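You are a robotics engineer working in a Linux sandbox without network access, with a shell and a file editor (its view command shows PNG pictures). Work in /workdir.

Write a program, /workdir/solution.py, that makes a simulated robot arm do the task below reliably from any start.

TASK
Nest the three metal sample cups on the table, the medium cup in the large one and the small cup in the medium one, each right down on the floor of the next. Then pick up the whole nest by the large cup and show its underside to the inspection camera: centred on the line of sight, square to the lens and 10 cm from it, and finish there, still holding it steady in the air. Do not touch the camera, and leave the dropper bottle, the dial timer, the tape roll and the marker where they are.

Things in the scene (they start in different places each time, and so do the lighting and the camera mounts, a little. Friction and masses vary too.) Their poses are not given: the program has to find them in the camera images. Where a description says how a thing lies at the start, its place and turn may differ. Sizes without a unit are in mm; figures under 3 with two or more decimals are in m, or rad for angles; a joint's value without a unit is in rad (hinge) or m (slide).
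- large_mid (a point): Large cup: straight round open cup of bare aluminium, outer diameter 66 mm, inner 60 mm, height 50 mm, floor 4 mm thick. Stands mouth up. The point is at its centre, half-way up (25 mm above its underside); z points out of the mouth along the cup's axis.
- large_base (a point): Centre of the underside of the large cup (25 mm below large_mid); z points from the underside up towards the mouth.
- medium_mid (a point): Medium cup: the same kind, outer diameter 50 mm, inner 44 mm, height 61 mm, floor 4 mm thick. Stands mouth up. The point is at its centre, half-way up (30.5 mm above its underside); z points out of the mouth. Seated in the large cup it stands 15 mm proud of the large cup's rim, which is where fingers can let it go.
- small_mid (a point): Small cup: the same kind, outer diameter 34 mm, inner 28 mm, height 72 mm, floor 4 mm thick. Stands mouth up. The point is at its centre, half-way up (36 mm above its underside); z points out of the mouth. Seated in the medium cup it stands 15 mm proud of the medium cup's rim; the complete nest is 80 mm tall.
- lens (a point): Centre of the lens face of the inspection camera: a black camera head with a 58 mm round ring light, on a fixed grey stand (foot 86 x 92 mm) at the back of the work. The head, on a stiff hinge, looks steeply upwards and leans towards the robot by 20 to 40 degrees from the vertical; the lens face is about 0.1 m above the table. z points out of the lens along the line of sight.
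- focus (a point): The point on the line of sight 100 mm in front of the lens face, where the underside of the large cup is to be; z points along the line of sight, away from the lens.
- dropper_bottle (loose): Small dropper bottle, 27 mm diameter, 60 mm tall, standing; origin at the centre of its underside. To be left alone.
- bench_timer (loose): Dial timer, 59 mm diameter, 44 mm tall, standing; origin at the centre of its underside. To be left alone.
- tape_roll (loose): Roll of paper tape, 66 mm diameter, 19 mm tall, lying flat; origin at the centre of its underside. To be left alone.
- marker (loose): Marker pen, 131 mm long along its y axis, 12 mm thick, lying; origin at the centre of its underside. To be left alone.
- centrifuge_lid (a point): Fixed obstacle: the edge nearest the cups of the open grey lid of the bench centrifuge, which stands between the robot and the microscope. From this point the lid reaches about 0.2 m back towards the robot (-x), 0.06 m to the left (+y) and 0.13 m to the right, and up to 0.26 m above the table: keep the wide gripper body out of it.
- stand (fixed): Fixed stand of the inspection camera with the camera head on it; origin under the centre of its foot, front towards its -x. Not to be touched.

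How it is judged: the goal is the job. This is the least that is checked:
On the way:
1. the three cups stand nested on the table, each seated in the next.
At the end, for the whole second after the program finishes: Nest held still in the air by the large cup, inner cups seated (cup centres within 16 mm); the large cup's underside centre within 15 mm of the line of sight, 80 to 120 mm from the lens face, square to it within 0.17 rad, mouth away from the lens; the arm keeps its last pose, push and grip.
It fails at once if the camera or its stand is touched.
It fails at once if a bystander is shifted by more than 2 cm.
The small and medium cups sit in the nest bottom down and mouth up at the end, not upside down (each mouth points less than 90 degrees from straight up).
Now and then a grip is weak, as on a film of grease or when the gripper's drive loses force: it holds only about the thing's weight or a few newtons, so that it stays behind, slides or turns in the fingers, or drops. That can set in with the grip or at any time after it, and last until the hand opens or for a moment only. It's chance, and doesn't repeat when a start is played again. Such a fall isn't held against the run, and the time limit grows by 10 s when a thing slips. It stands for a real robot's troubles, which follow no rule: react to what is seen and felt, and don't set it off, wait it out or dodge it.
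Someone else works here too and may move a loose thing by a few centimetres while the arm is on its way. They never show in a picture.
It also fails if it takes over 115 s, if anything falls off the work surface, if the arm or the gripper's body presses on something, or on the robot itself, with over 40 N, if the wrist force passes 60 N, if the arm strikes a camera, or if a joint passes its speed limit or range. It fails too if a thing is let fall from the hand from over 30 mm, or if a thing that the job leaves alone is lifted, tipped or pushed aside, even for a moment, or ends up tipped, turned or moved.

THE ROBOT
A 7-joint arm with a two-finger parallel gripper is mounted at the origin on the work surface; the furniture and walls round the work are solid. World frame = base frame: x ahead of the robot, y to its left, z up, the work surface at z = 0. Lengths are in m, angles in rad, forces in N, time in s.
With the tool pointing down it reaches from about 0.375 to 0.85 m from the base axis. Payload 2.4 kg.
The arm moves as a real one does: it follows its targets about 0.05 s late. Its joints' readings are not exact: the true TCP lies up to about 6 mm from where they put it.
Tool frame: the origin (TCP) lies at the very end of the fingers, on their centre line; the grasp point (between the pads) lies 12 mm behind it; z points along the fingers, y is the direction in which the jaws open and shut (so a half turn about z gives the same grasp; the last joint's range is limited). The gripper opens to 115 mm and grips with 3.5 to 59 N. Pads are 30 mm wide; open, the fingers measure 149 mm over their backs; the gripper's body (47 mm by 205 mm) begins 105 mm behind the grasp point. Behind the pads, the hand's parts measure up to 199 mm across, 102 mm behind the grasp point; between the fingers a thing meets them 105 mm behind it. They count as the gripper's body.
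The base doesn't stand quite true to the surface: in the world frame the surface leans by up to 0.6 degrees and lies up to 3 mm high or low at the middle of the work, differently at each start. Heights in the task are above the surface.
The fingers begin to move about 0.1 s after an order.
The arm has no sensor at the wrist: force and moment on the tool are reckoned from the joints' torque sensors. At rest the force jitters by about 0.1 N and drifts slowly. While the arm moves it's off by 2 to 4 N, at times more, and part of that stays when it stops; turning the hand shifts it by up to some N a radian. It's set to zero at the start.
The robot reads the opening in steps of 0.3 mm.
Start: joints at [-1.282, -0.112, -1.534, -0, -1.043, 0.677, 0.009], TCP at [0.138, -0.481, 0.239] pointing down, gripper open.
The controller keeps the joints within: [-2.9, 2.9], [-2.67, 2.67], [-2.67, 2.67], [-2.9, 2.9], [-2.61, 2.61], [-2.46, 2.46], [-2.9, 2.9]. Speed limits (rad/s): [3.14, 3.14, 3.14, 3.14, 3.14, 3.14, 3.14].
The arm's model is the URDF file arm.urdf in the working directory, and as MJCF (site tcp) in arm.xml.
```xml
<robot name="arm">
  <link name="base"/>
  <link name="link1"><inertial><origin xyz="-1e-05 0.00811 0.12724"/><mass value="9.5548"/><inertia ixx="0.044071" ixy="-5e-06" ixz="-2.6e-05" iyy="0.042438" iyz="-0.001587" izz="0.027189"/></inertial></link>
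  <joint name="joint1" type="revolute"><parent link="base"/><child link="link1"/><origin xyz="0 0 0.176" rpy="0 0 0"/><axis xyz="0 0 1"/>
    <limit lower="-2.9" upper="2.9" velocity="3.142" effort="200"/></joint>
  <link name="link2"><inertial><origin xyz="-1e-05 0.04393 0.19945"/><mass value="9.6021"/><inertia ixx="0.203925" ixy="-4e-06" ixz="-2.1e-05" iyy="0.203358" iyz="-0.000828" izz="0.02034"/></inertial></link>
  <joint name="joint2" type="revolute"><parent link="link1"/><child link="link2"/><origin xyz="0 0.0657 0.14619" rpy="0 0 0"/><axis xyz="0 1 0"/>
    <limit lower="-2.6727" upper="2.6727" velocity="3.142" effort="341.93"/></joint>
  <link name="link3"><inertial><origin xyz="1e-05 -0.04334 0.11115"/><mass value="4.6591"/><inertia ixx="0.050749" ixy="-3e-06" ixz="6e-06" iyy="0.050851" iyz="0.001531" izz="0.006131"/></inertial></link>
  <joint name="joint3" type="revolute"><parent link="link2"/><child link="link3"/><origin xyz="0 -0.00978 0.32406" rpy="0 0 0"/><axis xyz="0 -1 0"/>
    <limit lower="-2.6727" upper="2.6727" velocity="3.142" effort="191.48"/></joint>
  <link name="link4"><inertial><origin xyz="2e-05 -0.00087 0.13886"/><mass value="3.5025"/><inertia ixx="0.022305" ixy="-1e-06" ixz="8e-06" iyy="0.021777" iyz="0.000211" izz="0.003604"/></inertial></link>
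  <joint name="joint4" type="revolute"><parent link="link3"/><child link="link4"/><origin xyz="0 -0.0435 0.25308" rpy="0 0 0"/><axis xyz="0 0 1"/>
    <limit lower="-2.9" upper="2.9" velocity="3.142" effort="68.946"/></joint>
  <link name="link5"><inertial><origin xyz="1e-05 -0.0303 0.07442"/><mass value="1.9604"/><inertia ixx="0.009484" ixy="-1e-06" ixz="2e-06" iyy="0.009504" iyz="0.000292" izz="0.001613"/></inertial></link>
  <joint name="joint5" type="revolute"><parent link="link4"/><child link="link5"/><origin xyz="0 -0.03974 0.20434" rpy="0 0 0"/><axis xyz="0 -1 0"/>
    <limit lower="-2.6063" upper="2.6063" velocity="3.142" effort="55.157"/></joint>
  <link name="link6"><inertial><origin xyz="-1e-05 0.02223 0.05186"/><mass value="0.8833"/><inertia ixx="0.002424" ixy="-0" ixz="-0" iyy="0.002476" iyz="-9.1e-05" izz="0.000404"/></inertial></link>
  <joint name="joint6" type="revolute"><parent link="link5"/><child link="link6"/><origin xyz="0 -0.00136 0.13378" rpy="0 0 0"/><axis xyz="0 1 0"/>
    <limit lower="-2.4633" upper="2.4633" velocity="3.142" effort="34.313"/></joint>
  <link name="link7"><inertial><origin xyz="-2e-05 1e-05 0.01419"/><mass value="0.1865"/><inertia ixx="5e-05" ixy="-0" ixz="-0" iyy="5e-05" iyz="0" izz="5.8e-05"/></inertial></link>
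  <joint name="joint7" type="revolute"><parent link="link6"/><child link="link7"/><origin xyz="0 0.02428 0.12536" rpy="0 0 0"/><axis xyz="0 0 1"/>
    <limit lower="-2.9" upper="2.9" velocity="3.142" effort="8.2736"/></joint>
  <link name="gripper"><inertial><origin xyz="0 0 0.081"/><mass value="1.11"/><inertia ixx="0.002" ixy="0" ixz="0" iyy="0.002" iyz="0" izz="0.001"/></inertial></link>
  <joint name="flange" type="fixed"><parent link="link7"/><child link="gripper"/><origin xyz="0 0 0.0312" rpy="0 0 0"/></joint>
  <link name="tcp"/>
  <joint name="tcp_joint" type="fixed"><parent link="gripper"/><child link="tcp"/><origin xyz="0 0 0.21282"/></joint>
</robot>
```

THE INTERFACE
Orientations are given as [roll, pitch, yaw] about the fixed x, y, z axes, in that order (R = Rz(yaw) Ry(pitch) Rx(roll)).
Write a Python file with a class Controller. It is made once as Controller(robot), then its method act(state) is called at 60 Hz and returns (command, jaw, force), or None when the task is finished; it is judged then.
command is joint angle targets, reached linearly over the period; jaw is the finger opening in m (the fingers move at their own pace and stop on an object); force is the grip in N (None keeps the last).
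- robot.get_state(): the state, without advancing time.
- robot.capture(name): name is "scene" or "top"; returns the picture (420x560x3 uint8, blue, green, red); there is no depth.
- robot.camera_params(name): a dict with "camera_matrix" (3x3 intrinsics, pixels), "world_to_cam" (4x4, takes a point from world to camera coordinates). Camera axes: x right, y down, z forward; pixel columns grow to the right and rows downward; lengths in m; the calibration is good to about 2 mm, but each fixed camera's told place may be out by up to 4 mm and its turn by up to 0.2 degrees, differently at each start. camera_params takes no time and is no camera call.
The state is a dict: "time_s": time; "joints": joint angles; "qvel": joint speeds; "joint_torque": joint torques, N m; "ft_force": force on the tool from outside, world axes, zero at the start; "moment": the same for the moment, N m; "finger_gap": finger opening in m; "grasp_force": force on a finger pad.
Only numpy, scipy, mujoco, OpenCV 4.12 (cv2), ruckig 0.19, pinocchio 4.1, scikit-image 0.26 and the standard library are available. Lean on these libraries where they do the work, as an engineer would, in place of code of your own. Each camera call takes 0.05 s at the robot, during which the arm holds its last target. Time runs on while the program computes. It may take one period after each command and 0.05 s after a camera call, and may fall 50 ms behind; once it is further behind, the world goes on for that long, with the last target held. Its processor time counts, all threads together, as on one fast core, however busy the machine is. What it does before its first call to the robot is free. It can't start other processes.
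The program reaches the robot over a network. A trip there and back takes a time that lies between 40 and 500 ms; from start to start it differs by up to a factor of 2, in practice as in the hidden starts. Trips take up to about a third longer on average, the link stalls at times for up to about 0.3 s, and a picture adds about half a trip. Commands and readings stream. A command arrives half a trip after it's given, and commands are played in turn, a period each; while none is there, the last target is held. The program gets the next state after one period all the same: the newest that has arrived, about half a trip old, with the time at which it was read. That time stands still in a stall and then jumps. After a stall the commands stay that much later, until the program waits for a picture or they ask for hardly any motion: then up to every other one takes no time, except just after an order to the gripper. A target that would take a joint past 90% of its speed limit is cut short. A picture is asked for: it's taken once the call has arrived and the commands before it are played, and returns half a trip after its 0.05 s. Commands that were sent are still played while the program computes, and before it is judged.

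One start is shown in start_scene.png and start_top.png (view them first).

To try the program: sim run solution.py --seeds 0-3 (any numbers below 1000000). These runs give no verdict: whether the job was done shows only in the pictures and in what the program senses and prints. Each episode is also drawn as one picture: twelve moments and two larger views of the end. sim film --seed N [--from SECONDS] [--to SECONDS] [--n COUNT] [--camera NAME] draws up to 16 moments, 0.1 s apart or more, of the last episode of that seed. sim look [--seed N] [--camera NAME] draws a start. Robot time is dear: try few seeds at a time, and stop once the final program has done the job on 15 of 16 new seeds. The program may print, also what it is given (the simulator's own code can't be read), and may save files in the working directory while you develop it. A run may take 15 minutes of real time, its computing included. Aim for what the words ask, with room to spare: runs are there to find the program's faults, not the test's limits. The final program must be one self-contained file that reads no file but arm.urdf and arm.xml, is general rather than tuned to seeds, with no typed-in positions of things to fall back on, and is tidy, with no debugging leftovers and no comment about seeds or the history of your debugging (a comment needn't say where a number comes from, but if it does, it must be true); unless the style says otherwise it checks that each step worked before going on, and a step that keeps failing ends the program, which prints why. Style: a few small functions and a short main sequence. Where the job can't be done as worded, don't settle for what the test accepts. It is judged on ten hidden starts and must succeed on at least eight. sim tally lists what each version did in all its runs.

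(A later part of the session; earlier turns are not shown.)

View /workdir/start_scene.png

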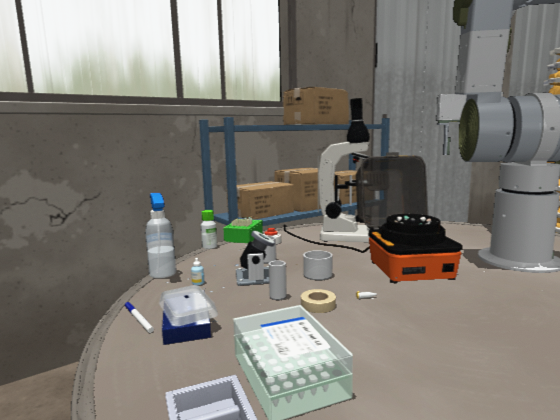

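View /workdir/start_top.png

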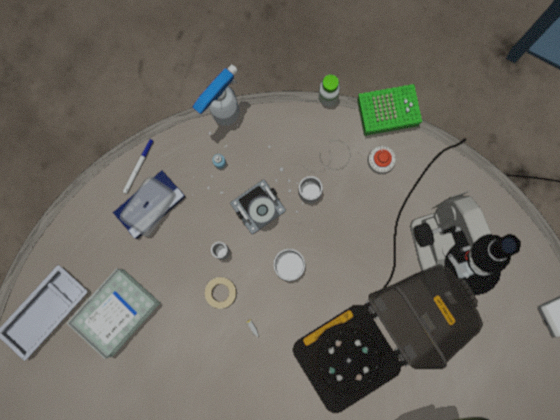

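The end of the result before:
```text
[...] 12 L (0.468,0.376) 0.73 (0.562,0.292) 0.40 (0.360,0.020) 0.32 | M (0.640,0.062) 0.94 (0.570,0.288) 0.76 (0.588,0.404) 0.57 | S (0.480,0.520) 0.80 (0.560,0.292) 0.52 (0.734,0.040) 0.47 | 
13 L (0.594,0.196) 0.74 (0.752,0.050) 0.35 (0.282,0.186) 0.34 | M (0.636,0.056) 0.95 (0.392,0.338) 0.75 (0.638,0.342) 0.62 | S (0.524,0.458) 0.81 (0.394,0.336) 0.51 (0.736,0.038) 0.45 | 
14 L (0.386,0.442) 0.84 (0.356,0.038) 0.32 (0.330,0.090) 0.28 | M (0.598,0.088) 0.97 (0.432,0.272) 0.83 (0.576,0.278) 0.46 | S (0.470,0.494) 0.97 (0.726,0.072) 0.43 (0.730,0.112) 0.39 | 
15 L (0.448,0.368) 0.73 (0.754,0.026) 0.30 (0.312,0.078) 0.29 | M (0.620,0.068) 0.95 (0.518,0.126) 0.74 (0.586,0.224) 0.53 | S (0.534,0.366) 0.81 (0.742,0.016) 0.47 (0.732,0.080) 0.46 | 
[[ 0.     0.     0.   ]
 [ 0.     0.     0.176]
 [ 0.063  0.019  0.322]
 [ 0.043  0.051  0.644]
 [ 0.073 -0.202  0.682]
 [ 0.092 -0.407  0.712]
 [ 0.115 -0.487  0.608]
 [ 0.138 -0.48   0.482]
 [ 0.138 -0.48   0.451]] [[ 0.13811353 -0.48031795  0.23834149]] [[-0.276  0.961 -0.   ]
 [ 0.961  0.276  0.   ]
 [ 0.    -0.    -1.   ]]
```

```bash
cd /workdir; cat > exp1.py <<'E'
import numpy as np, mujoco, pickle
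from scipy.spatial.transform import Rotation as Rot
m=mujoco.MjModel.from_xml_path('arm.xml');d=mujoco.MjData(m)
NOM=np.array([0,0.1,-1.4,0,-1.0,0.65,0])
def fk(q):
    d.qpos[:]=q;mujoco.mj_kinematics(m,d);return d.site_xpos[0].copy(),d.site_xmat[0].reshape(3,3).copy()
def ik(p,R,q):
    q=q.copy();J=np.zeros((6,7))
    for i in range(3):
        pp,RR=fk(q);mujoco.mj_comPos(m,d);mujoco.mj_jacSite(m,d,J[:3],J[3:],0)
        e=np.r_[p-pp,Rot.from_matrix(R@RR.T).as_rotvec()]
        Ji=np.linalg.pinv(J); z=np.zeros(7); z[3]=-q[3]; z[4]=(-1.04-q[4])
        q+=Ji@e+(0.02*(z-Ji@J@z) if i==0 else 0)
    return q
def down(y): return Rot.from_euler('xyz',[np.pi,0,y]).as_matrix()
class Controller:
    def __init__(s,r):
        s.r=r;s.g=s.main();s.log=[];s.im=[];s.jaw=.115;s.f=20;s.tag=''
    def act(s,st):
        s.st=st
        try: next(s.g)
        except StopIteration:
            pickle.dump((s.log,s.im),open('data/exp1.pkl','wb'));return None
        s.log.append((s.tag,st,s.q.copy(),s.jaw))
        return s.q,s.jaw,s.f
    def move(s,p,R,T,stop=None,lin=False):
        p0,R0=fk(s.q);w=Rot.from_matrix(R@R0.T).as_rotvec();n=int(T*60)
        for i in range(1,n+1):
            u=i/n
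            if not lin:u=u**3*(10-15*u+6*u*u)
            s.q=ik(p0+u*(np.array(p)-p0),Rot.from_rotvec(u*w).as_matrix()@R0,s.q);yield
            if stop and stop():return
    def wait(s,T):
        for i in range(int(T*60)):yield
    def snap(s):
        s.im.append((s.tag,s.r.capture('top'),s.r.capture('scene'),s.st))
    def main(s):
        s.q=np.array(s.st['joints']);p,R=fk(s.q)
        s.tag='up';yield from s.move([.12,-.42,.5],R,1.3)
        q0=s.q.copy()
        s.tag='swing'
        for i in range(1,121):
            u=i/120;u=u**3*(10-15*u+6*u*u);s.q=q0.copy();s.q[0]+=u*1.9;yield
        R=down(np.pi+.5)
        s.tag='hover';yield from s.move([.474,.442,.15],R,1.8);yield from s.wait(1);s.snap()
        s.tag='side';s.jaw=0;yield from s.move([.5,.32,.15],R,1.);yield from s.wait(.8);s.snap()
        s.tag='low';yield from s.move([.46,.32,.015],R,1.2);yield from s.wait(1);s.snap()
        f0=s.st['ft_force'].copy()
        s.tag='touch';yield from s.move([.46,.32,-.015],R,5,lambda:s.st['ft_force'][2]-f0[2]>8,True);yield from s.wait(1)
        s.tag='rise';yield from s.move([.46,.32,.15],R,1.2);s.jaw=.085
        R=down(np.pi+1.5)
        s.tag='toM';yield from s.move([.494,.16,.15],R,1.2);yield from s.wait(.6);s.snap()
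        s.tag='downM';yield from s.move([.494,.16,.049],R,1.2);yield from s.wait(.6)
        s.tag='close';s.jaw=0;yield from s.wait(1.5);s.snap()
        s.tag='lift';yield from s.move([.494,.16,.15],R,1.2);yield from s.wait(.6);s.snap()
        s.tag='back';yield from s.move([.494,.16,.057],R,1.2);yield from s.wait(.6)
        f0=s.st['ft_force'].copy()
        s.tag='set';yield from s.move([.494,.16,.037],R,2,lambda:s.st['ft_force'][2]-f0[2]>4,True);yield from s.wait(1)
        s.tag='open';s.jaw=.085;yield from s.wait(1)
        s.tag='rise2';yield from s.move([.494,.16,.2],R,1.2)
        s.tag='away';yield from s.move([.45,-0.0+.1,.4],R,1.2);yield from s.wait(.5);s.snap()
E
sim run exp1.py --seeds 4; cat > an1.py <<'E'
from exp1 import *
import cv2
log,im=pickle.load(open('data/exp1.pkl','rb'))
np.set_printoptions(precision=1,suppress=True,linewidth=200)
for i,(tag,st,q,j) in enumerate(log):
    if i%(6 if tag in('touch','set','close','open') else 15)==0:
        print(f"{tag:6}{st['time_s']:6.2f}",fk(q)[0]*1e3,(fk(st['joints'])[0]-fk(q)[0])*1e3,'F',st['ft_force'],'M',st['moment']*100,f"{st['finger_gap']*1e3:.1f} {st['grasp_force']:.1f}")
cv2.imwrite('pics/a.png',np.vstack([np.hstack([x[k] for x in im[j:j+4]]+[0*im[0][1]]*(4-len(im[j:j+4]))) for j in (0,4) for k in(1,2)]))
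E
python3 an1.py
```

View /workdir/pics/a.png

```text
seed 4: ran (35.58 s)
  peaks (forces smoothed over 0.04 s; joint_speed as a share of its limit): {'wrist_N': 18.17, 'joint_speed': 0.64}
seed 4 drawn, picture: /workdir/pics/film_17_4.png
1 run
up      0.00 [ 137.5 -478.8  235.4] [ 0. -0. -0.] F [0. 0. 0.] M [ 0.7 -0.5  0.8] 115.4 0.0
up      0.16 [ 136.4 -475.2  251.8] [  1.1  -3.6 -16.5] F [0.3 0.4 1. ] M [ 3.7 -8.7  1.4] 115.4 0.0
up      0.41 [ 132.  -460.4  318.3] [  4.1 -13.6 -70. ] F [ 2.2  1.9 -2.2] M [ 27.6 -29.9  14.2] 115.1 0.0
up      0.66 [ 125.9 -439.7  411.3] [  6.1 -20.7 -94. ] F [ 1.9  1.6 -2. ] M [ 32.8 -23.8  15.3] 115.1 0.0
up      0.91 [ 121.3 -424.3  480.8] [  4.6 -15.7 -67.5] F [ 1.8 -0.  -1.2] M [  2.  -21.3   5.8] 115.1 0.0
up      1.16 [ 120. -420.  500.] [  0.3  -2.  -13.4] F [1.9 0.3 0.5] M [  5.8 -27.9   5.9] 115.1 0.0
swing   1.42 [ 128.5 -417.5  500. ] [-9.1 -1.3  2.7] F [2.1 0.9 0.6] M [ 11.2 -35.8  10.4] 115.1 0.0
swing   1.67 [ 187.3 -394.6  500. ] [-59.9 -23.2   1.4] F [0.2 0.7 0.3] M [ 11.6 -13.5   8.9] 115.1 0.0
swing   1.91 [ 297.7 -319.6  500. ] [-112.9  -76.5    0.6] F [-1.2 -0.1 -0.2] M [ 5.6 12.4  3.4] 115.1 0.0
swing   2.16 [ 402.  -170.8  500. ] [-105.9 -151.3    0.3] F [ 0.8 -1.6  1.1] M [-17.2 -20.5   0. ] 115.1 0.0
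swing   2.42 [436.6  13.8 500. ] [ -31.9 -180.9   -0.2] F [ 4.9 -2.1  0.1] M [-25.2 -68.4 -10.8] 115.1 0.0
swing   2.67 [406.3 160.4 500. ] [  31.  -141.5   -0.1] F [ 5.9 -1.3 -0.6] M [-25.5 -75.1 -24.8] 115.1 0.0
swing   2.91 [369.1 233.6 500. ] [ 37.7 -72.6   0.1] F [6.8 1.3 0.4] M [  10.  -104.   -33.7] 115.1 0.0
swing   3.16 [358.7 249.3 500. ] [ 10.2 -14.6   0.3] F [ 5.7  1.8 -1.6] M [ 14.3 -85.1 -30.4] 115.1 0.0
hover   3.41 [360.3 252.1 494.9] [-1.4 -2.7  5.3] F [8.8 0.  1.2] M [   4.7 -135.6  -48.9] 115.1 0.0
hover   3.66 [371.7 271.2 460.3] [-11.9 -20.9  34.4] F [6.9 1.6 1.4] M [  32.2 -109.8  -34.6] 115.1 0.0
hover   3.92 [394.9 309.9 390. ] [-23.  -39.2  70.9] F [6.  0.9 2.4] M [ 23.7 -97.  -32.7] 115.1 0.0
hover   3.97 [424.3 359.  300.8] [-48.6 -81.8 148.3] F [ 6.5 -0.8  1.5] M [  -4.1 -100.4  -36.6] 115.1 0.0
hover   4.41 [451.4 404.2 218.7] [-48.  -83.2 165.2] F [5.4 0.7 6.9] M [ 20.9 -83.8 -26.7] 115.1 0.0
hover   4.66 [468.6 432.9 166.5] [-37.2 -63.1 117.2] F [6.1 0.1 0.9] M [  5.4 -85.6 -28.8] 115.1 0.0
hover   4.92 [473.9 441.8 150.3] [-18.8 -30.2  48.7] F [6.5 1.6 0.5] M [ 27.9 -99.4 -30.1] 115.1 0.0
hover   5.17 [474. 442. 150.] [-5.6 -7.7  4.5] F [ 7.3  0.8 -0.6] M [  13.9 -110.2  -35.7] 115.1 0.0
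hover   5.41 [474. 442. 150.] [0.5 0.5 0.3] F [ 5.8  0.9 -0.1] M [ 12.  -84.5 -28.3] 115.1 0.0
hover   5.66 [474. 442. 150.] [0.2 0.3 0.8] F [ 5.4  1.2 -1.3] M [  9.7 -77.4 -25.3] 115.1 0.0
hover   5.91 [474. 442. 150.] [0.3 0.5 0.8] F [5.4 1.4 0. ] M [ 20.5 -80.5 -24.9] 115.1 0.0
side    6.81 [474.9 437.7 150. ] [-0.8  4.5  0.3] F [ 7.1  0.6 -0.1] M [   8.4 -106.6  -35.3] 115.1 0.0
side    7.06 [483.  399.7 150. ] [-11.   39.5  -2.1] F [5.6 2.1 0.8] M [ 29.3 -93.5 -32.5] 104.4 0.0
side    7.30 [494.5 345.6 150. ] [-11.9  53.9  -0.6] F [6.2 2.1 0.2] M [ 31.6 -90.7 -26.6] 74.8 0.0
side    7.55 [499.9 320.6 150. ] [-4.2 22.4  1.1] F [6.1 1.5 1.9] M [ 37.1 -93.9 -24. ] 43.8 0.0
side    7.80 [500. 320. 150.] [ 0.6 -0.7  0.4] F [ 7.8  1.6 -1.2] M [  20.3 -111.3  -33.5] 12.9 0.0
side    8.05 [500. 320. 150.] [ 0.2 -0.5  0.2] F [ 7.3  2.6 -1. ] M [  34.5 -105.7  -31.5] 0.5 0.0
side    8.30 [500. 320. 150.] [ 0.3 -0.6  0.2] F [ 7.2  3.  -0.4] M [  43.5 -107.4  -29.8] 0.5 0.0
low     9.20 [499.7 320.  148.9] [ 0.5 -0.3  1.3] F [6.8 0.9 0.3] M [  12.6 -101.7  -33.7] 0.5 0.0
low     9.46 [493.2 320.  127. ] [ 6.4 -0.7 21.9] F [ 6.4 -0.4  1.6] M [   6.8 -103.7  -36.2] 0.5 0.0
low     9.71 [479. 320.  79.] [14.5 -0.2 48.1] F [ 6.5 -0.4  1. ] M [ -2.8 -95.9 -32.9] 0.5 0.0
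low     9.95 [465.4 320.   33.2] [12.2 -1.  46.1] F [6.6 0.1 0.5] M [   8.3 -101.3  -33.5] 0.5 0.0
low    10.21 [460.1 320.   15.4] [ 3.  -1.2 15.6] F [7.  0.8 0.8] M [  20.6 -108.   -34.2] 0.5 0.0
low    10.45 [460. 320.  15.] [ 0.2  0.1 -0.1] F [4.7 0.1 1.2] M [ 12.4 -77.6 -26.3] 0.5 0.0
low    10.71 [460. 320.  15.] [ 0.5  0.3 -0.2] F [5.9 1.1 0.2] M [ 16.8 -86.8 -27.1] 0.5 0.0
low    10.96 [460. 320.  15.] [ 0.   0.  -0.3] F [6.1 1.8 0.4] M [ 27.1 -91.9 -27.2] 0.5 0.0
low    11.20 [460. 320.  15.] [-0.3 -0.  -0.4] F [6.2 1.3 0.7] M [ 24.  -94.5 -28.4] 0.5 0.0
touch  11.30 [460.  320.   14.9] [-0.3 -0.  -0.3] F [5.4 1.4 1. ] M [ 27.3 -85.3 -25. ] 0.5 0.0
touch  12.06 [460.  320.   14.3] [-0.1  0.1  0.5] F [6.9 1.3 0.2] M [  20.9 -104.7  -32.7] 0.5 0.0
touch  12.16 [460.  320.   13.7] [-0.1  0.1  1.1] F [7.1 1.5 0.3] M [  22.7 -106.6  -33.8] 0.5 0.0
touch  12.25 [460.  320.   13.1] [-0.8 -0.4  1.6] F [7.1 1.8 0.2] M [  25.9 -105.2  -32.3] 0.5 0.0
touch  12.36 [460.  320.   12.5] [-1.  -0.5  1.2] F [7.1 1.5 1.6] M [  31.9 -111.8  -33.6] 0.5 0.0
touch  12.46 [460.  320.   11.9] [-0.5 -0.2  1.3] F [7.1 1.3 0.6] M [  23.1 -107.   -33.4] 0.5 0.0
touch  12.55 [460.  320.   11.3] [-0.4 -0.1  1.4] F [6.9 1.5 0.6] M [  25.  -104.3  -31.9] 0.5 0.0
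touch  12.65 [460.  320.   10.7] [-0.3 -0.   1.4] F [6.6 1.8 1.5] M [  33.6 -100.9  -29.3] 0.5 0.0
touch  12.75 [460.  320.   10.1] [-0.2  0.   1.5] F [6.1 0.8 1.4] M [ 19.9 -96.1 -30. ] 0.5 0.0
touch  12.85 [460.  320.    9.5] [-0.1  0.1  1.5] F [6.2 0.2 1.2] M [  9.4 -96.2 -31.5] 0.5 0.0
touch  12.95 [460.  320.    8.9] [-0.1  0.1  1.5] F [5.5 0.5 1.7] M [ 17.4 -87.6 -28. ] 0.5 0.0
touch  13.05 [460.  320.    8.3] [-0.1  0.1  1.5] F [5.3 0.8 1.6] M [ 18.7 -84.1 -25.9] 0.5 0.0
touch  13.16 [460.  320.    7.7] [-0.1  0.1  1.4] F [5.9 1.2 2. ] M [ 28.9 -92.6 -26.9] 0.5 0.0
touch  13.25 [460.  320.    7.1] [-0.1  0.1  1.5] F [6.3 1.2 2.5] M [  29.9 -101.2  -29.9] 0.5 0.0
touch  13.35 [460.  320.    6.5] [-0.1  0.1  1.5] F [6.4 1.7 2.7] M [  42.5 -102.   -27.5] 0.5 0.0
touch  13.45 [460.  320.    5.9] [-0.1  0.1  1.5] F [6.3 1.6 2. ] M [ 34.3 -97.8 -28.3] 0.5 0.0
touch  13.55 [460.  320.    5.3] [-0.1  0.1  1.5] F [6.2 1.1 1.3] M [ 24.2 -96.1 -29.3] 0.5 0.0
touch  13.65 [460.  320.    4.7] [-0.1  0.1  1.5] F [6.5 2.  1.9] M [  41.2 -101.8  -29.1] 0.5 0.0
touch  13.76 [460.  320.    4.1] [-0.1  0.1  1.4] F [6.5 1.5 1.3] M [  31.1 -100.5  -30.1] 0.5 0.0
touch  13.85 [460.  320.    3.5] [-0.1  0.1  1.5] F [7.  1.5 1.3] M [  30.  -109.6  -32.6] 0.5 0.0
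touch  13.96 [460.  320.    2.9] [-0.1  0.1  1.4] F [7.1 1.5 1.2] M [  27.6 -108.7  -33.5] 0.5 0.0
touch  14.05 [460.  320.    2.3] [-0.1  0.1  1.5] F [7.1 0.9 2. ] M [  24.3 -110.8  -34.3] 0.5 0.0
touch  14.15 [460.  320.    1.7] [-0.1  0.1  1.5] F [6.9 0.5 1.9] M [  16.2 -107.6  -34.7] 0.5 0.0
touch  14.25 [460.  320.    1.1] [-0.1  0.1  1.5] F [7.1 1.5 0.9] M [  27.9 -108.3  -32.8] 0.5 0.0
touch  14.35 [460.  320.    0.5] [-0.1  0.1  1.5] F [6.5 1.5 1.2] M [ 28.4 -98.8 -29. ] 0.5 0.0
touch  14.45 [460.  320.   -0.1] [-0.1  0.1  1.5] F [7.  1.3 1.1] M [  27.2 -108.3  -32.4] 0.5 0.0
touch  14.55 [460.  320.   -0.7] [-0.1  0.1  1.5] F [6.9 1.4 5.7] M [  27.1 -105.1  -32. ] 0.5 2.4
touch  14.65 [460.  320.   -1.3] [-0.   0.1  2.1] F [6.3 1.  7.6] M [ 21.7 -91.  -31.5] 0.5 2.9
touch  14.76 [460.  320.   -1.5] [0.  0.1 2.3] F [5.6 0.2 9.2] M [  4.7 -66.2 -31. ] 0.5 3.5
touch  14.86 [460.  320.   -1.5] [0.  0.1 2.3] F [ 4.9 -0.1 13.6] M [ -3.6 -49.6 -30.1] 0.5 5.9
touch  14.96 [460.  320.   -1.5] [-0.   0.1  2.3] F [ 4.8 -0.8 15.8] M [-17.1 -41.5 -32.5] 0.5 7.1
touch  15.05 [460.  320.   -1.5] [0.  0.1 2.2] F [ 4.9 -1.1 15. ] M [-18.5 -41.8 -32.7] 0.5 6.8
touch  15.15 [460.  320.   -1.5] [-0.   0.1  2.2] F [ 4.8 -1.  14.9] M [-21.1 -42.3 -32.6] 0.5 6.6
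touch  15.25 [460.  320.   -1.5] [0.  0.2 2.2] F [ 4.9 -0.8 14.7] M [-20.6 -42.5 -33.1] 0.5 6.6
touch  15.35 [460.  320.   -1.5] [-0.   0.1  2.2] F [ 5.  -1.1 14.9] M [-20.6 -42.6 -32.7] 0.5 6.7
touch  15.46 [460.  320.   -1.5] [-0.   0.1  2.2] F [ 4.8 -0.9 14.8] M [-19.4 -42.7 -32.1] 0.5 6.7
touch  15.55 [460.  320.   -1.5] [0.  0.1 2.3] F [ 4.9 -0.9 15. ] M [-20.4 -42.8 -33.9] 0.5 6.7
touch  15.65 [460.  320.   -1.5] [-0.   0.1  2.3] F [ 5.  -0.9 15. ] M [-20.1 -42.7 -33.9] 0.5 6.7
rise   15.85 [460.  320.    1.8] [-0.   0.2 -1. ] F [ 4.9 -0.9 15.2] M [-18.8 -42.3 -32.6] 0.5 6.7
rise   16.10 [460.  320.   33.5] [ -0.    0.2 -32.6] F [7.  0.5 3.8] M [  18.3 -109.6  -34. ] 0.5 1.2
rise   16.35 [460.  320.   89.9] [ -0.5  -0.2 -59.1] F [ 5.9  1.3 -1.3] M [ 17.7 -86.7 -27.2] 0.5 0.0
rise   16.61 [460.  320.  136.5] [  0.7   0.7 -43. ] F [ 6.2  0.8 -0.3] M [ 12.  -88.6 -29.7] 0.5 0.0
rise   16.85 [460. 320. 150.] [  0.9   0.8 -11.4] F [ 5.9  0.5 -0.7] M [ -1.  -82.9 -29.3] 0.5 0.0
toM    17.10 [461.5 312.9 150. ] [-3.3  6.  -0.1] F [ 5.8  1.2 -0.2] M [ 20.3 -91.  -29.1] 0.5 0.0
toM    17.35 [470.1 272.3 150. ] [-9.7 44.9  1.5] F [ 5.6  3.6 -0.5] M [ 43.4 -85.3 -27.4] 14.8 0.0
toM    17.60 [483.  211.6 150. ] [-13.7  65.3   2. ] F [6.2 3.5 0.4] M [ 56.1 -88.8 -31.6] 45.8 0.0
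toM    17.86 [492.2 168.6 150. ] [-8.7 44.5  2.6] F [6.5 3.2 0.6] M [ 56.5 -96.4 -40.4] 77.8 0.0
toM    18.10 [494. 160. 150.] [-1.9 10.7  2.4] F [ 7.3  3.6 -0. ] M [  62.6 -109.3  -47.3] 84.9 0.0
toM    18.35 [494. 160. 150.] [0.2 2.3 1.7] F [ 8.3  3.  -0.6] M [  44.8 -125.9  -48.5] 84.9 0.0
toM    18.60 [494. 160. 150.] [-0.   1.   0.8] F [ 6.8  3.3 -0.1] M [  48.6 -102.4  -42.9] 84.9 0.0
downM  19.50 [494.  160.  147.8] [ 0.1 -0.   2.6] F [6.3 3.7 0.7] M [ 60.8 -91.2 -41.5] 84.9 0.0
downM  19.76 [494.  160.  126.7] [ 0.3  0.  20.9] F [6.6 3.9 0.8] M [ 63.4 -94.8 -40.9] 84.9 0.0
downM  20.00 [494.  160.   89.1] [ 0.1 -0.1 39.2] F [7.1 1.7 0.9] M [  27.3 -105.2  -39. ] 84.9 0.0
downM  20.26 [494. 160.  58.] [-0.8 -0.3 28.9] F [6.6 2.7 0.9] M [ 46.3 -94.5 -39.1] 84.9 0.0
downM  20.50 [494. 160.  49.] [-0.9 -0.4  7.7] F [6.4 3.3 1.4] M [ 63.2 -91.3 -41.5] 84.9 0.0
downM  20.75 [494. 160.  49.] [ 0.3 -0.  -0.1] F [5.7 3.1 0.7] M [ 50.7 -82.2 -35.7] 84.9 0.0
downM  21.00 [494. 160.  49.] [0.6 0.1 0. ] F [5.  3.7 1.1] M [ 63.  -69.9 -34.4] 84.9 0.0
close  21.20 [494. 160.  49.] [0.6 0.1 0. ] F [4.7 3.5 2. ] M [ 64.2 -64.5 -32.5] 84.9 0.0
close  21.30 [494. 160.  49.] [ 0.4  0.1 -0.1] F [4.6 3.3 1.9] M [ 60.8 -63.5 -32.2] 84.9 0.0
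close  21.40 [494. 160.  49.] [ 0.6  0.1 -0. ] F [4.8 3.6 1.4] M [ 62.6 -66.3 -33.3] 84.9 0.0
close  21.50 [494. 160.  49.] [ 0.5  0.1 -0.1] F [5.2 3.9 1.4] M [ 66.2 -73.8 -36.9] 81.7 0.0
close  21.60 [494. 160.  49.] [ 0.6  0.1 -0. ] F [4.9 4.1 2. ] M [ 73.  -68.6 -36.7] 70.7 0.0
close  21.70 [494. 160.  49.] [ 0.1 -0.1 -0.1] F [5.7 4.4 2.8] M [ 81.7 -79.2 -41.3] 58.4 0.0
close  21.80 [494. 160.  49.] [ 0.1 -0.1 -0.1] F [6.6 4.4 2.8] M [ 81.  -85.7 -42.8] 48.5 20.0
close  21.90 [494. 160.  49.] [ 0.1 -0.1 -0.1] F [6.4 4.4 3. ] M [ 80.6 -84.3 -42.3] 48.5 20.0
close  22.01 [494. 160.  49.] [ 0.1 -0.1 -0.1] F [6.4 4.7 2.7] M [ 83.9 -87.7 -44.8] 48.5 20.0
close  22.10 [494. 160.  49.] [ 0.1 -0.1 -0.1] F [6.4 4.6 3. ] M [ 84.2 -85.6 -43.9] 48.5 20.0
close  22.21 [494. 160.  49.] [ 0.1 -0.1 -0.1] F [6.6 4.8 2.8] M [ 87.3 -92.4 -45. ] 48.5 20.0
close  22.30 [494. 160.  49.] [ 0.  -0.1 -0.1] F [6.6 5.  2.8] M [ 90.2 -92.5 -45.5] 48.5 20.0
close  22.40 [494. 160.  49.] [ 0.  -0.1 -0.1] F [6.6 5.1 2.9] M [ 90.8 -92.8 -45.7] 48.5 20.0
close  22.50 [494. 160.  49.] [ 0.  -0.1 -0.1] F [6.7 5.1 2.9] M [ 89.9 -91.  -45.8] 48.5 20.0
close  22.61 [494. 160.  49.] [ 0.  -0.1 -0.1] F [6.7 4.9 2.7] M [ 90.1 -92.3 -45.8] 48.5 20.0
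lift   23.40 [494.  160.   49.8] [ 0.1 -0.1 -0.9] F [6.6 4.9 2.8] M [ 89.5 -91.1 -45.4] 48.5 20.0
lift   23.65 [494.  160.   66.2] [ -0.9  -0.4 -17.3] F [6.8 4.3 1.6] M [  69.2 -109.1  -42.6] 48.5 20.0
lift   23.90 [494.  160.  102.1] [ -2.1  -0.7 -38.9] F [ 6.9  3.9 -2.1] M [  57.3 -102.2  -43.5] 48.5 20.0
lift   24.15 [494.  160.  136.4] [  0.3  -0.  -32.5] F [ 6.4  2.6 -0.7] M [ 39.6 -95.4 -38.6] 48.5 20.0
lift   24.40 [494.  160.  149.7] [  0.9   0.2 -12.3] F [ 8.4  3.4 -1.3] M [  47.2 -125.8  -48.5] 48.5 20.0
lift   24.65 [494. 160. 150.] [-0.2 -0.2  0.1] F [ 7.9  4.  -0.9] M [  56.8 -119.1  -48.5] 48.5 20.0
lift   24.90 [494. 160. 150.] [-0.9 -0.4  0.1] F [ 7.1  4.2 -2. ] M [  55.8 -111.6  -46.6] 48.5 20.0
back   25.80 [494.  160.  149.9] [0.3 0.  0.7] F [ 6.9  3.6 -1.1] M [  52.9 -103.   -42.8] 48.5 20.0
back   26.06 [494. 160. 139.] [ 1.4  0.4 11.7] F [ 6.8  4.  -1.5] M [  57.3 -102.6  -42.8] 48.5 20.0
back   26.31 [494.  160.  108.3] [-0.2 -0.2 33. ] F [ 6.6  3.1 -0.3] M [ 47.8 -99.9 -43.9] 48.5 20.0
back   26.56 [494.  160.   74.6] [-0.4 -0.2 32.9] F [7.8 2.9 0.2] M [  52.3 -114.1  -46.7] 48.5 20.0
back   26.80 [494.  160.   58.1] [-0.7 -0.3 15.5] F [ 7.3  4.4 -0.1] M [  73.8 -104.8  -48.4] 48.5 20.0
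back   27.05 [494. 160.  57.] [-0.4 -0.2  0.4] F [6.2 4.  1.1] M [ 72.6 -87.1 -42. ] 48.5 20.0
back   27.31 [494. 160.  57.] [ 0.6  0.1 -0.2] F [7.3 3.8 1.9] M [  72.3 -100.4  -47.3] 48.5 20.0
set    27.60 [494.  160.   56.3] [0.8 0.2 0.7] F [7.  3.5 1.6] M [ 63.9 -98.6 -43.9] 48.5 20.0
set    27.71 [494.  160.   55.3] [0.6 0.1 1.6] F [7.7 2.9 1.2] M [  56.8 -107.2  -45.5] 48.5 20.0
set    27.80 [494.  160.   54.3] [0.3 0.  2.6] F [7.2 3.1 0.6] M [  53.2 -105.2  -43.7] 48.5 20.0
set    27.91 [494.  160.   53.3] [0.5 0.1 2.8] F [6.5 3.7 1.1] M [ 63.9 -90.8 -40.2] 48.5 20.0
set    28.01 [494.  160.   52.3] [0.2 0.  2.7] F [6.5 2.1 0.7] M [ 40.4 -92.3 -38.2] 48.5 20.0
set    28.10 [494.  160.   51.3] [0.5 0.1 2.8] F [5.7 2.4 0.2] M [ 42.1 -80.3 -33.8] 48.5 20.0
set    28.20 [494.  160.   50.3] [0.5 0.1 2.9] F [ 6.3  2.3 -1. ] M [ 37.2 -95.5 -38.7] 48.5 20.0
set    28.30 [494.  160.   49.3] [0.7 0.1 3.1] F [ 6.5  2.3 -0.7] M [ 38.1 -97.2 -39.2] 48.5 20.0
set    28.40 [494.  160.   48.3] [0.6 0.1 2.9] F [6.6 1.5 1.6] M [ 37.2 -91.7 -36.3] 48.5 20.0
set    28.50 [494.  160.   47.3] [ 0.2 -0.   2.6] F [7.4 1.3 0.1] M [  26.5 -105.8  -38.8] 48.5 20.0
set    28.60 [494.  160.   46.3] [ 0.2 -0.   2.6] F [6.3 1.5 4.9] M [ 36.6 -97.5 -37. ] 48.5 20.0
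set    28.70 [494. 160.  46.] [ 0.4 -0.   2.9] F [5.4 2.1 8.6] M [ 37.  -57.4 -38.4] 48.5 20.0
set    28.80 [494. 160.  46.] [ 0.4 -0.   2.8] F [ 4.1  2.1 14.8] M [ 33.7 -29.8 -39.7] 48.5 20.1
set    28.90 [494. 160.  46.] [ 0.4 -0.   2.8] F [ 3.1  1.8 19.8] M [ 25.9  -6.1 -37.4] 48.5 20.1
set    29.00 [494. 160.  46.] [ 0.4 -0.   2.8] F [ 3.1  1.8 19.7] M [ 30.   -7.4 -38.5] 48.5 20.1
set    29.10 [494. 160.  46.] [ 0.4 -0.   2.8] F [ 3.2  2.1 19.8] M [ 32.7  -9.3 -39.5] 48.5 20.1
set    29.20 [494. 160.  46.] [ 0.4 -0.   2.8] F [ 3.2  2.1 19.5] M [ 31.7  -8.3 -39.5] 48.5 20.1
set    29.31 [494. 160.  46.] [ 0.4 -0.   2.8] F [ 3.2  2.  19.5] M [ 31.3  -8.6 -39.1] 48.5 20.1
set    29.40 [494. 160.  46.] [ 0.4 -0.   2.8] F [ 3.1  2.1 19.4] M [ 30.7  -9.4 -39.9] 48.5 20.1
set    29.51 [494. 160.  46.] [ 0.4 -0.   2.8] F [ 3.1  2.1 19.4] M [ 30.3  -8.9 -38.7] 48.5 20.1
set    29.60 [494. 160.  46.] [ 0.4 -0.   2.8] F [ 3.1  2.  19.3] M [ 31.1  -7.4 -38.5] 48.5 20.1
open   29.71 [494. 160.  46.] [ 0.4 -0.   2.8] F [ 3.1  2.1 19.4] M [ 29.9  -7.5 -38. ] 48.5 20.1
open   29.80 [494. 160.  46.] [ 0.4 -0.   2.8] F [ 3.1  2.1 19.2] M [ 30.1  -6.6 -37.7] 48.5 20.1
open   29.90 [494. 160.  46.] [ 0.3 -0.   2.8] F [ 2.9  1.9 19.4] M [ 29.   -7.2 -38.3] 48.5 20.1
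open   30.00 [494. 160.  46.] [1.4 0.4 1.1] F [9.7 4.8 0.7] M [  75.1 -130.4  -47.4] 52.1 0.0
open   30.10 [494. 160.  46.] [-0.4 -0.3 -0.5] F [6.7 4.3 0.6] M [ 69.3 -96.3 -43.2] 63.0 0.0
open   30.20 [494. 160.  46.] [-0.4 -0.2 -0.3] F [6.3 4.1 0.2] M [ 65.1 -96.1 -45.9] 75.3 0.0
open   30.30 [494. 160.  46.] [-0.6 -0.3 -0.4] F [ 7.   4.5 -0.3] M [  67.7 -108.7  -50.1] 83.6 0.0
open   30.40 [494. 160.  46.] [-0.4 -0.3 -0.3] F [ 6.5  4.1 -1.9] M [  54.6 -106.2  -46.5] 84.9 0.0
open   30.51 [494. 160.  46.] [-0.3 -0.2 -0.3] F [ 6.5  4.7 -1.4] M [  65.6 -101.1  -45.1] 84.9 0.0
open   30.60 [494. 160.  46.] [-0.3 -0.2 -0.4] F [ 6.3  5.  -0.9] M [ 70.4 -94.8 -43.7] 84.9 0.0
rise2  30.80 [494.  160.   49.3] [-0.3 -0.2 -3.7] F [ 6.7  5.4 -1.1] M [  77.5 -102.7  -48. ] 84.9 0.0
rise2  31.05 [494.  160.   81.6] [ -1.   -0.4 -36. ] F [ 7.5  5.  -1.9] M [  70.4 -109.5  -44.9] 84.9 0.0
rise2  31.30 [494.  160.  138.9] [ -1.2  -0.5 -60.1] F [ 6.6  4.3 -1.5] M [ 59.6 -99.  -41.7] 84.9 0.0
rise2  31.55 [494.  160.  186.2] [  0.6   0.1 -46.1] F [ 6.1  2.3 -1.7] M [ 27.3 -97.5 -36.5] 84.9 0.0
rise2  31.81 [494. 160. 200.] [  1.2   0.3 -10.3] F [ 5.7  3.6 -0.1] M [ 47.8 -89.7 -37. ] 84.9 0.0
away   32.06 [492.1 157.4 208.8] [-0.1  1.9 -9. ] F [5.1 2.8 0.2] M [ 47.1 -79.9 -38. ] 84.9 0.0
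away   32.31 [480.9 142.1 259.7] [  8.9  15.8 -53. ] F [ 6.2  5.6 -3.9] M [  72.5 -101.7  -47.9] 84.9 0.0
away   32.56 [464.2 119.3 335.5] [ 16.2  22.8 -73.5] F [ 8.7  3.7 -2.3] M [  49.9 -136.1  -52.2] 84.9 0.0
away   32.81 [452.4 103.2 389.3] [ 11.8  15.8 -48.6] F [ 6.3  4.1 -1.3] M [  55.6 -100.   -42.1] 84.9 0.0
away   33.05 [450. 100. 400.] [ 2.6  3.1 -6.2] F [7.  3.  0.6] M [  46.6 -105.8  -43.5] 84.9 0.0
away   33.30 [450. 100. 400.] [0.  0.  1.9] F [ 7.1  3.9 -1.1] M [  52.7 -106.4  -42.2] 84.9 0.0
```

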